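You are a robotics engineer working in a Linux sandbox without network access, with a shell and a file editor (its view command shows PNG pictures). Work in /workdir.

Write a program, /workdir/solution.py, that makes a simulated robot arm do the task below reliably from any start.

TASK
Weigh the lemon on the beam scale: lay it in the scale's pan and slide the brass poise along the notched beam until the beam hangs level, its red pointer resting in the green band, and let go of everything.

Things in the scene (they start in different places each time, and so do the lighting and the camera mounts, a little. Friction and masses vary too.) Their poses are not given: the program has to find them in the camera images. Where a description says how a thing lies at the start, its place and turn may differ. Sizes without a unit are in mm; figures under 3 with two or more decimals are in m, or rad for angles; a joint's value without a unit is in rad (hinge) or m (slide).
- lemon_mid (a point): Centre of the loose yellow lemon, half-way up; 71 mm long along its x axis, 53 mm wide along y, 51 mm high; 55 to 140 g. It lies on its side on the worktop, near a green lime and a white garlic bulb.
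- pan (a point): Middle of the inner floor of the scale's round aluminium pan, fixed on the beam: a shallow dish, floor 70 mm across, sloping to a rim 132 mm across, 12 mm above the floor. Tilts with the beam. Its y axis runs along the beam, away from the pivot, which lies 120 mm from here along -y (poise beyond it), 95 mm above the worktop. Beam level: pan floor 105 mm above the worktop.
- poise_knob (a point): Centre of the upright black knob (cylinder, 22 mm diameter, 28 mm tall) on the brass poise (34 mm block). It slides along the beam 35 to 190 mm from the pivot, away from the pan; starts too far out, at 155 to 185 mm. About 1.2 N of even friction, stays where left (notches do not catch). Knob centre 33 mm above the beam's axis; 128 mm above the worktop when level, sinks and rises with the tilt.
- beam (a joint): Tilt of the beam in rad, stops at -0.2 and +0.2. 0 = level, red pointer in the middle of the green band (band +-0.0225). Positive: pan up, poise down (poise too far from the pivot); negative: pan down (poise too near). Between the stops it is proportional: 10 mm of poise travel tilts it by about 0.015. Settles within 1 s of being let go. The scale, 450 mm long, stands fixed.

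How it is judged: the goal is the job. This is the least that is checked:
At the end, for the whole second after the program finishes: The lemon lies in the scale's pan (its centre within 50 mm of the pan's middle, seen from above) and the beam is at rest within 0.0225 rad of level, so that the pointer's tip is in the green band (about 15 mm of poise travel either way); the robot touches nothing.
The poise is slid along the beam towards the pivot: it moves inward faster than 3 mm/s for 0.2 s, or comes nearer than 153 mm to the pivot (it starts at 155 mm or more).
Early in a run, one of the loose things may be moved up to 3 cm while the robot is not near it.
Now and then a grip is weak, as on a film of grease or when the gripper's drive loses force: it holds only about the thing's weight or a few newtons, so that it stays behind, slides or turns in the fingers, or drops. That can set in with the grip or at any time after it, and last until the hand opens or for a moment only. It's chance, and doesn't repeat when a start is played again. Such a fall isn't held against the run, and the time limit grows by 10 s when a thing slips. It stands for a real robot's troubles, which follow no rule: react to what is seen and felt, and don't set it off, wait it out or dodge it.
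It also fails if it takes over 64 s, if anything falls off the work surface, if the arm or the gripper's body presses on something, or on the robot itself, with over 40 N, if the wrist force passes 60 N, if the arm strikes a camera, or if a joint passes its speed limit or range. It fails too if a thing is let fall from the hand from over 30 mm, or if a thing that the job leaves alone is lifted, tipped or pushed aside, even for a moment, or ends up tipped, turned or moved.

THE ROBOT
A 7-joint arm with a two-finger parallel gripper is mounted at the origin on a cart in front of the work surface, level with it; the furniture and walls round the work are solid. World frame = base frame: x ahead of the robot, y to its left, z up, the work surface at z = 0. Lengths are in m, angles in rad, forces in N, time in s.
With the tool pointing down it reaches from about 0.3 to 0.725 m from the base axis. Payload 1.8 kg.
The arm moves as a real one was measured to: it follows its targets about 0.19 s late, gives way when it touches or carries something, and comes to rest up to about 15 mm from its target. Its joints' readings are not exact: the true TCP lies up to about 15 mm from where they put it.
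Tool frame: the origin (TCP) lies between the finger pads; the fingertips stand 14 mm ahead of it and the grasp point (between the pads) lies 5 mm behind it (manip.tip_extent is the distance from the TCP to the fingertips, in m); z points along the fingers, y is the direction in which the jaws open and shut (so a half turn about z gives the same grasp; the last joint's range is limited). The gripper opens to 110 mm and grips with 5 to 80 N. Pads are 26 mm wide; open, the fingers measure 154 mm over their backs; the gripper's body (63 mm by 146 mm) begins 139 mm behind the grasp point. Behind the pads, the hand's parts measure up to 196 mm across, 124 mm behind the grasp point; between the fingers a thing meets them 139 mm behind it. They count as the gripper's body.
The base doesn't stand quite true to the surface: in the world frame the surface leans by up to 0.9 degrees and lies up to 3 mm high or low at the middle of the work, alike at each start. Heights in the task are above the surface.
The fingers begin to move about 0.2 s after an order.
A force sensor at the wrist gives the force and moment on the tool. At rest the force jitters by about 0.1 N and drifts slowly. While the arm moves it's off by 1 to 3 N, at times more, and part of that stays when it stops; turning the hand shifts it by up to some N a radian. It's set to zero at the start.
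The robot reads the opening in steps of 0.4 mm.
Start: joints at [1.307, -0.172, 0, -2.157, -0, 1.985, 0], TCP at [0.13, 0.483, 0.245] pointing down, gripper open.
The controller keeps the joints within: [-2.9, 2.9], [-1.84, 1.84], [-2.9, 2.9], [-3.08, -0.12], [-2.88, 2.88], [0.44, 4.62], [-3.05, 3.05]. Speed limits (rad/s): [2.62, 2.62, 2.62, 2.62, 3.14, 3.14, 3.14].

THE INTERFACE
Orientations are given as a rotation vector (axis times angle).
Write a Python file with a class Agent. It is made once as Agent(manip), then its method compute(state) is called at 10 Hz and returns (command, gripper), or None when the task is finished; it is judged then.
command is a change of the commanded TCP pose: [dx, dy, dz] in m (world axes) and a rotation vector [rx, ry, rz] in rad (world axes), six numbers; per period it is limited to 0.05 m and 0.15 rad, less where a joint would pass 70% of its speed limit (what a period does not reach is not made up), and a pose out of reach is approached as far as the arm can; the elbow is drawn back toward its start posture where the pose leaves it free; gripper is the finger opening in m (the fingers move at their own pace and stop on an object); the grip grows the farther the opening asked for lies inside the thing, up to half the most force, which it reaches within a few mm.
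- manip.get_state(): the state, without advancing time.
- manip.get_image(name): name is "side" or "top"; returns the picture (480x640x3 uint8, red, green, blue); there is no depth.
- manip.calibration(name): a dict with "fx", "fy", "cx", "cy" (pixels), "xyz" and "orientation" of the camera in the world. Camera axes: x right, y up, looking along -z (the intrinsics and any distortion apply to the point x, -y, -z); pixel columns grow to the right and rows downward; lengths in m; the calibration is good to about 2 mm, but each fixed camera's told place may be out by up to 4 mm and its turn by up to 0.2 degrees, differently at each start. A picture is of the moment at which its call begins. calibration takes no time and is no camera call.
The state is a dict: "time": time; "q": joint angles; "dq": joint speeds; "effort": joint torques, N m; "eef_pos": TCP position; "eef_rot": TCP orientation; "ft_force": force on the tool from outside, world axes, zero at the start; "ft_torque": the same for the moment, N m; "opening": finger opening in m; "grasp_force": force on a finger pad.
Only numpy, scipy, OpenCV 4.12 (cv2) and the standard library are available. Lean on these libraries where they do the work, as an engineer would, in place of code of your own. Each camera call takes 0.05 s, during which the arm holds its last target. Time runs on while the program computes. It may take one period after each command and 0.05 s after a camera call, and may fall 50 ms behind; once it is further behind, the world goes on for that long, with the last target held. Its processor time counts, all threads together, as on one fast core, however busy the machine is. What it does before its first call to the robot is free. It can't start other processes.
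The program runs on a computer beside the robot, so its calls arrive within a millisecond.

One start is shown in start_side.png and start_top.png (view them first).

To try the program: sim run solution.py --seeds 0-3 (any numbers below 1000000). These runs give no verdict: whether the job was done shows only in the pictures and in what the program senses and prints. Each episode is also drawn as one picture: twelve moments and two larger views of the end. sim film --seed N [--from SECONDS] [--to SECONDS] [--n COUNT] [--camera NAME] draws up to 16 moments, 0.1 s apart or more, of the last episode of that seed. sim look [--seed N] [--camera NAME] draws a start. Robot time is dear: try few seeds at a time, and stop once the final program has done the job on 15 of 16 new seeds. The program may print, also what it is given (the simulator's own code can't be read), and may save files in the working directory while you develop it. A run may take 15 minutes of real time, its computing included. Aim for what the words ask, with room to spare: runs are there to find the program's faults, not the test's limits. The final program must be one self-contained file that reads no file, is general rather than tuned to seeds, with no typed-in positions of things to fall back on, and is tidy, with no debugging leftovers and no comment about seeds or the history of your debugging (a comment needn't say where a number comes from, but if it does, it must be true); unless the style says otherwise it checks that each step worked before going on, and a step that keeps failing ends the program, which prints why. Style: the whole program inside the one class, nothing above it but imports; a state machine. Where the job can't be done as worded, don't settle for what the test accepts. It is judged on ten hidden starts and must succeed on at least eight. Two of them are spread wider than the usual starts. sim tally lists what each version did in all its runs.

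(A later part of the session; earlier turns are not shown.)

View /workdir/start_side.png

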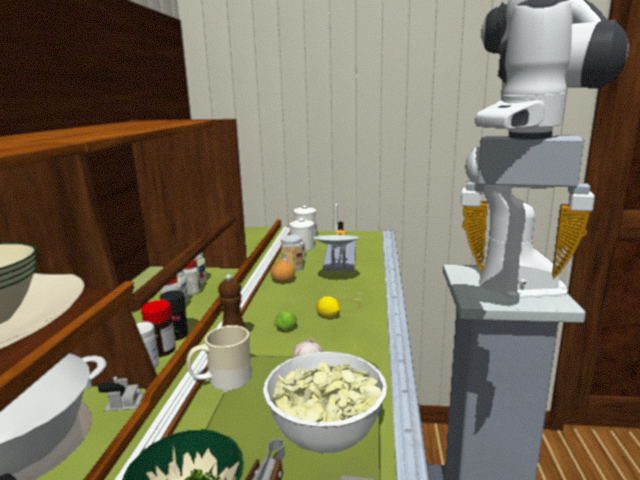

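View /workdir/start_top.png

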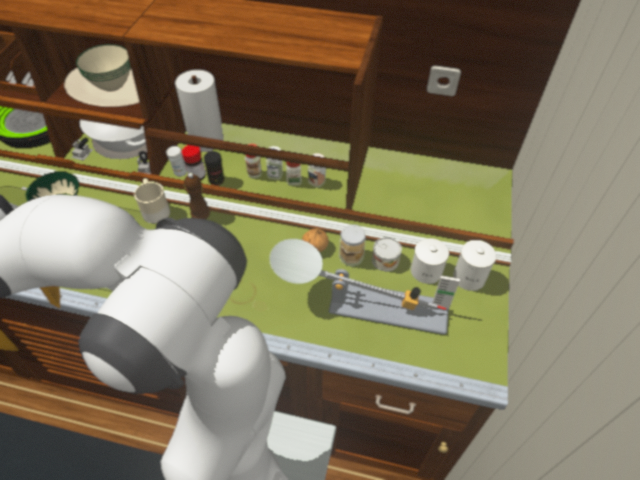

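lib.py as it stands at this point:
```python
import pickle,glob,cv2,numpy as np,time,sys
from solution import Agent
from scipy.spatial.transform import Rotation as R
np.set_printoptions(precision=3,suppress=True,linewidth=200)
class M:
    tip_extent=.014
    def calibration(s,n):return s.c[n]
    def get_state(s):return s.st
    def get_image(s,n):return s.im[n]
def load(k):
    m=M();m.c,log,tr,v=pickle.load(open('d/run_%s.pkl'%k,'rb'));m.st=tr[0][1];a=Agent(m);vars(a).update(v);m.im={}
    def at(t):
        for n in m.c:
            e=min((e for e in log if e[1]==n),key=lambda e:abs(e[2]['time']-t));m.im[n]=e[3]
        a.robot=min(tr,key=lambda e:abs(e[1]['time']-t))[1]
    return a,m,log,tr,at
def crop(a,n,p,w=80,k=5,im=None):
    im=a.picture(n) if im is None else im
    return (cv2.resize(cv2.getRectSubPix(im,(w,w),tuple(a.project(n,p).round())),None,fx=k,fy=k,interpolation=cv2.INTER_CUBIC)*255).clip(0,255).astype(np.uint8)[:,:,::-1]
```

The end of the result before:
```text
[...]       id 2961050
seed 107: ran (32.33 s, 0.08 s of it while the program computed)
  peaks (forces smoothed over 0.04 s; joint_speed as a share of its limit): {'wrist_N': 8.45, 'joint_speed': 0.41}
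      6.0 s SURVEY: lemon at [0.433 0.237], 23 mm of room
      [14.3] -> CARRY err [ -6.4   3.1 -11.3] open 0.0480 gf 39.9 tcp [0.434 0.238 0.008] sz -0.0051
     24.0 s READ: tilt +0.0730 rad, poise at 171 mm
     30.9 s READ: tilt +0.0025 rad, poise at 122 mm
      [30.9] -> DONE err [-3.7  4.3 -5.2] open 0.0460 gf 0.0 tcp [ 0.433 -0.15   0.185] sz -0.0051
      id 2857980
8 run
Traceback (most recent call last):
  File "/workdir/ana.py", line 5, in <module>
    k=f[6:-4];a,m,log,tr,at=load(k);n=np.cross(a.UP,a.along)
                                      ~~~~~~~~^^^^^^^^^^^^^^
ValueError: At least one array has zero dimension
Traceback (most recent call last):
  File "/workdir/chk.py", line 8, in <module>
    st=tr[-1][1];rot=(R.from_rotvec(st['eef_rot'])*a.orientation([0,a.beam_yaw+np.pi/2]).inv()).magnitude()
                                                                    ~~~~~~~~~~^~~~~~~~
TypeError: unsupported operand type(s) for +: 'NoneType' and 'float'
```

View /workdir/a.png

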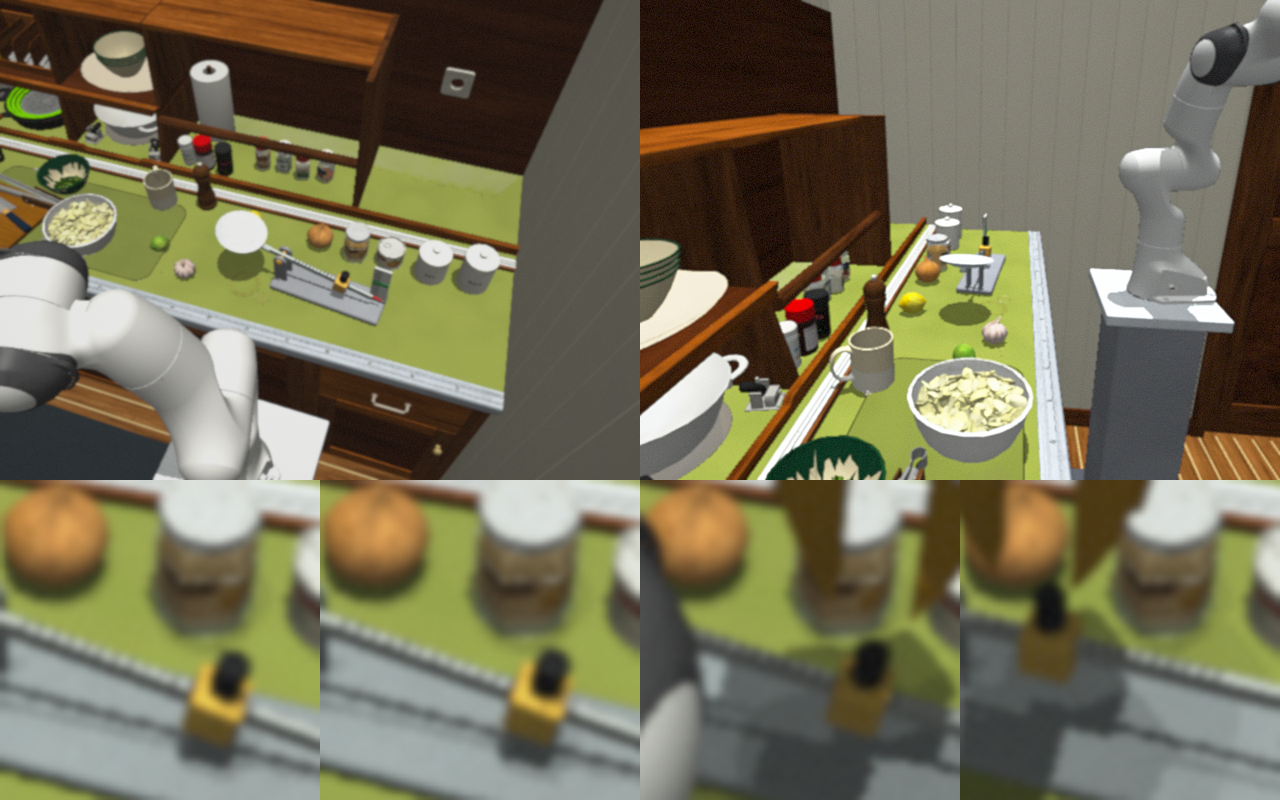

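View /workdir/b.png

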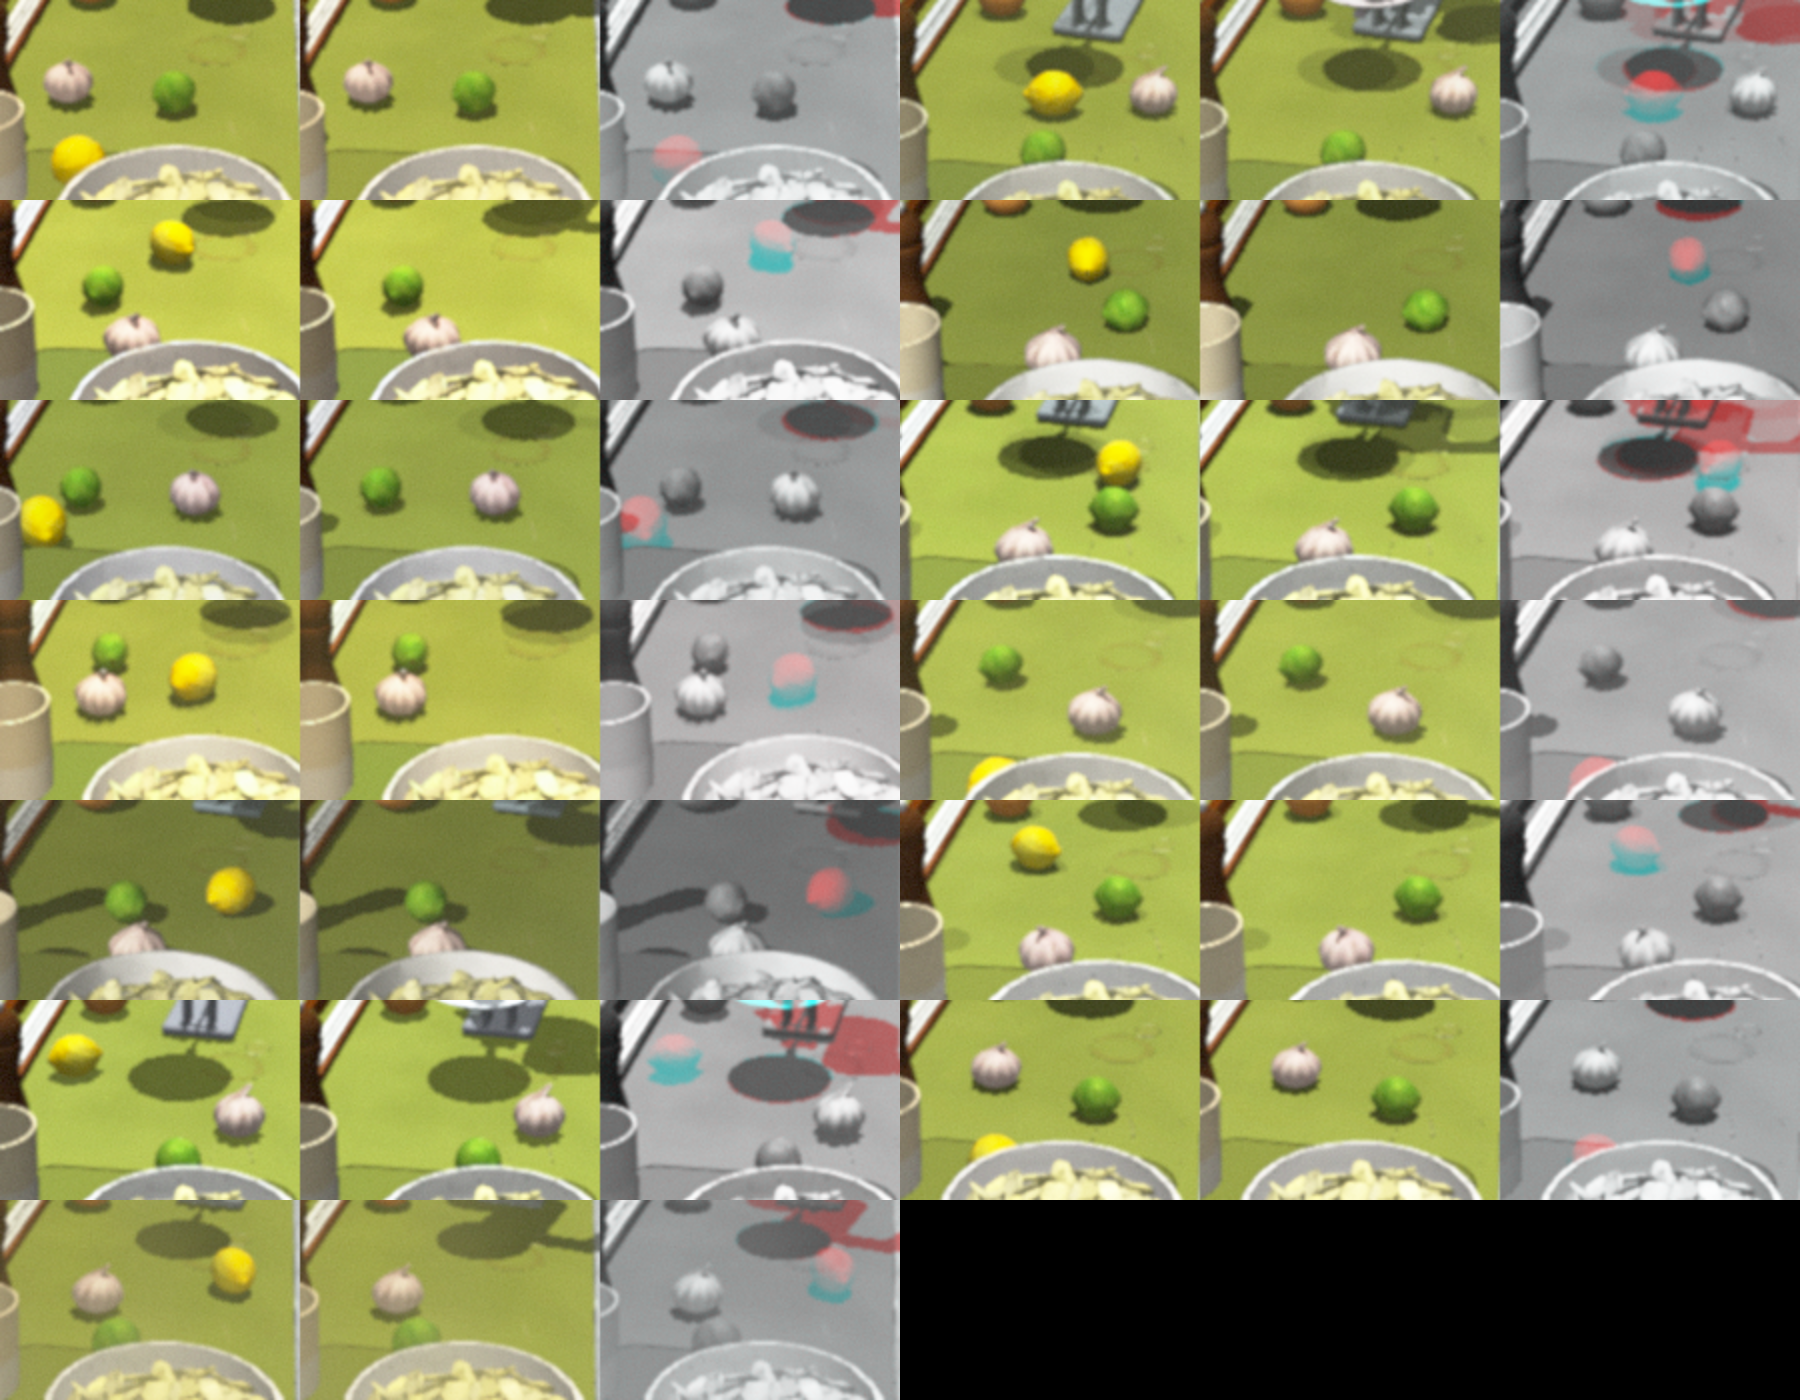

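```bash
cd /workdir; python3 - <<'E'
from lib import *
a,m,log,tr,at=load('2575919');at(4);im=a.picture('top');print(a.gain)
h,s,v=a.hsv(im)
P=[im,np.dstack([(s<.27)&(v>.25)]*3),np.dstack([a.redness(im)*5,a.greenness(im)*8,0*h])]
cv2.imwrite('a.png',cv2.resize((np.vstack([p[170:350,180:540] for p in P])*255).clip(0,255).astype(np.uint8)[:,:,::-1],None,fx=3,fy=3))
print(a.find_band(im))
E
```

View /workdir/a.png

```text
{'side': array([0.004, 0.004, 0.004], dtype=float32), 'top': array([0.004, 0.004, 0.004], dtype=float32)}
None
```

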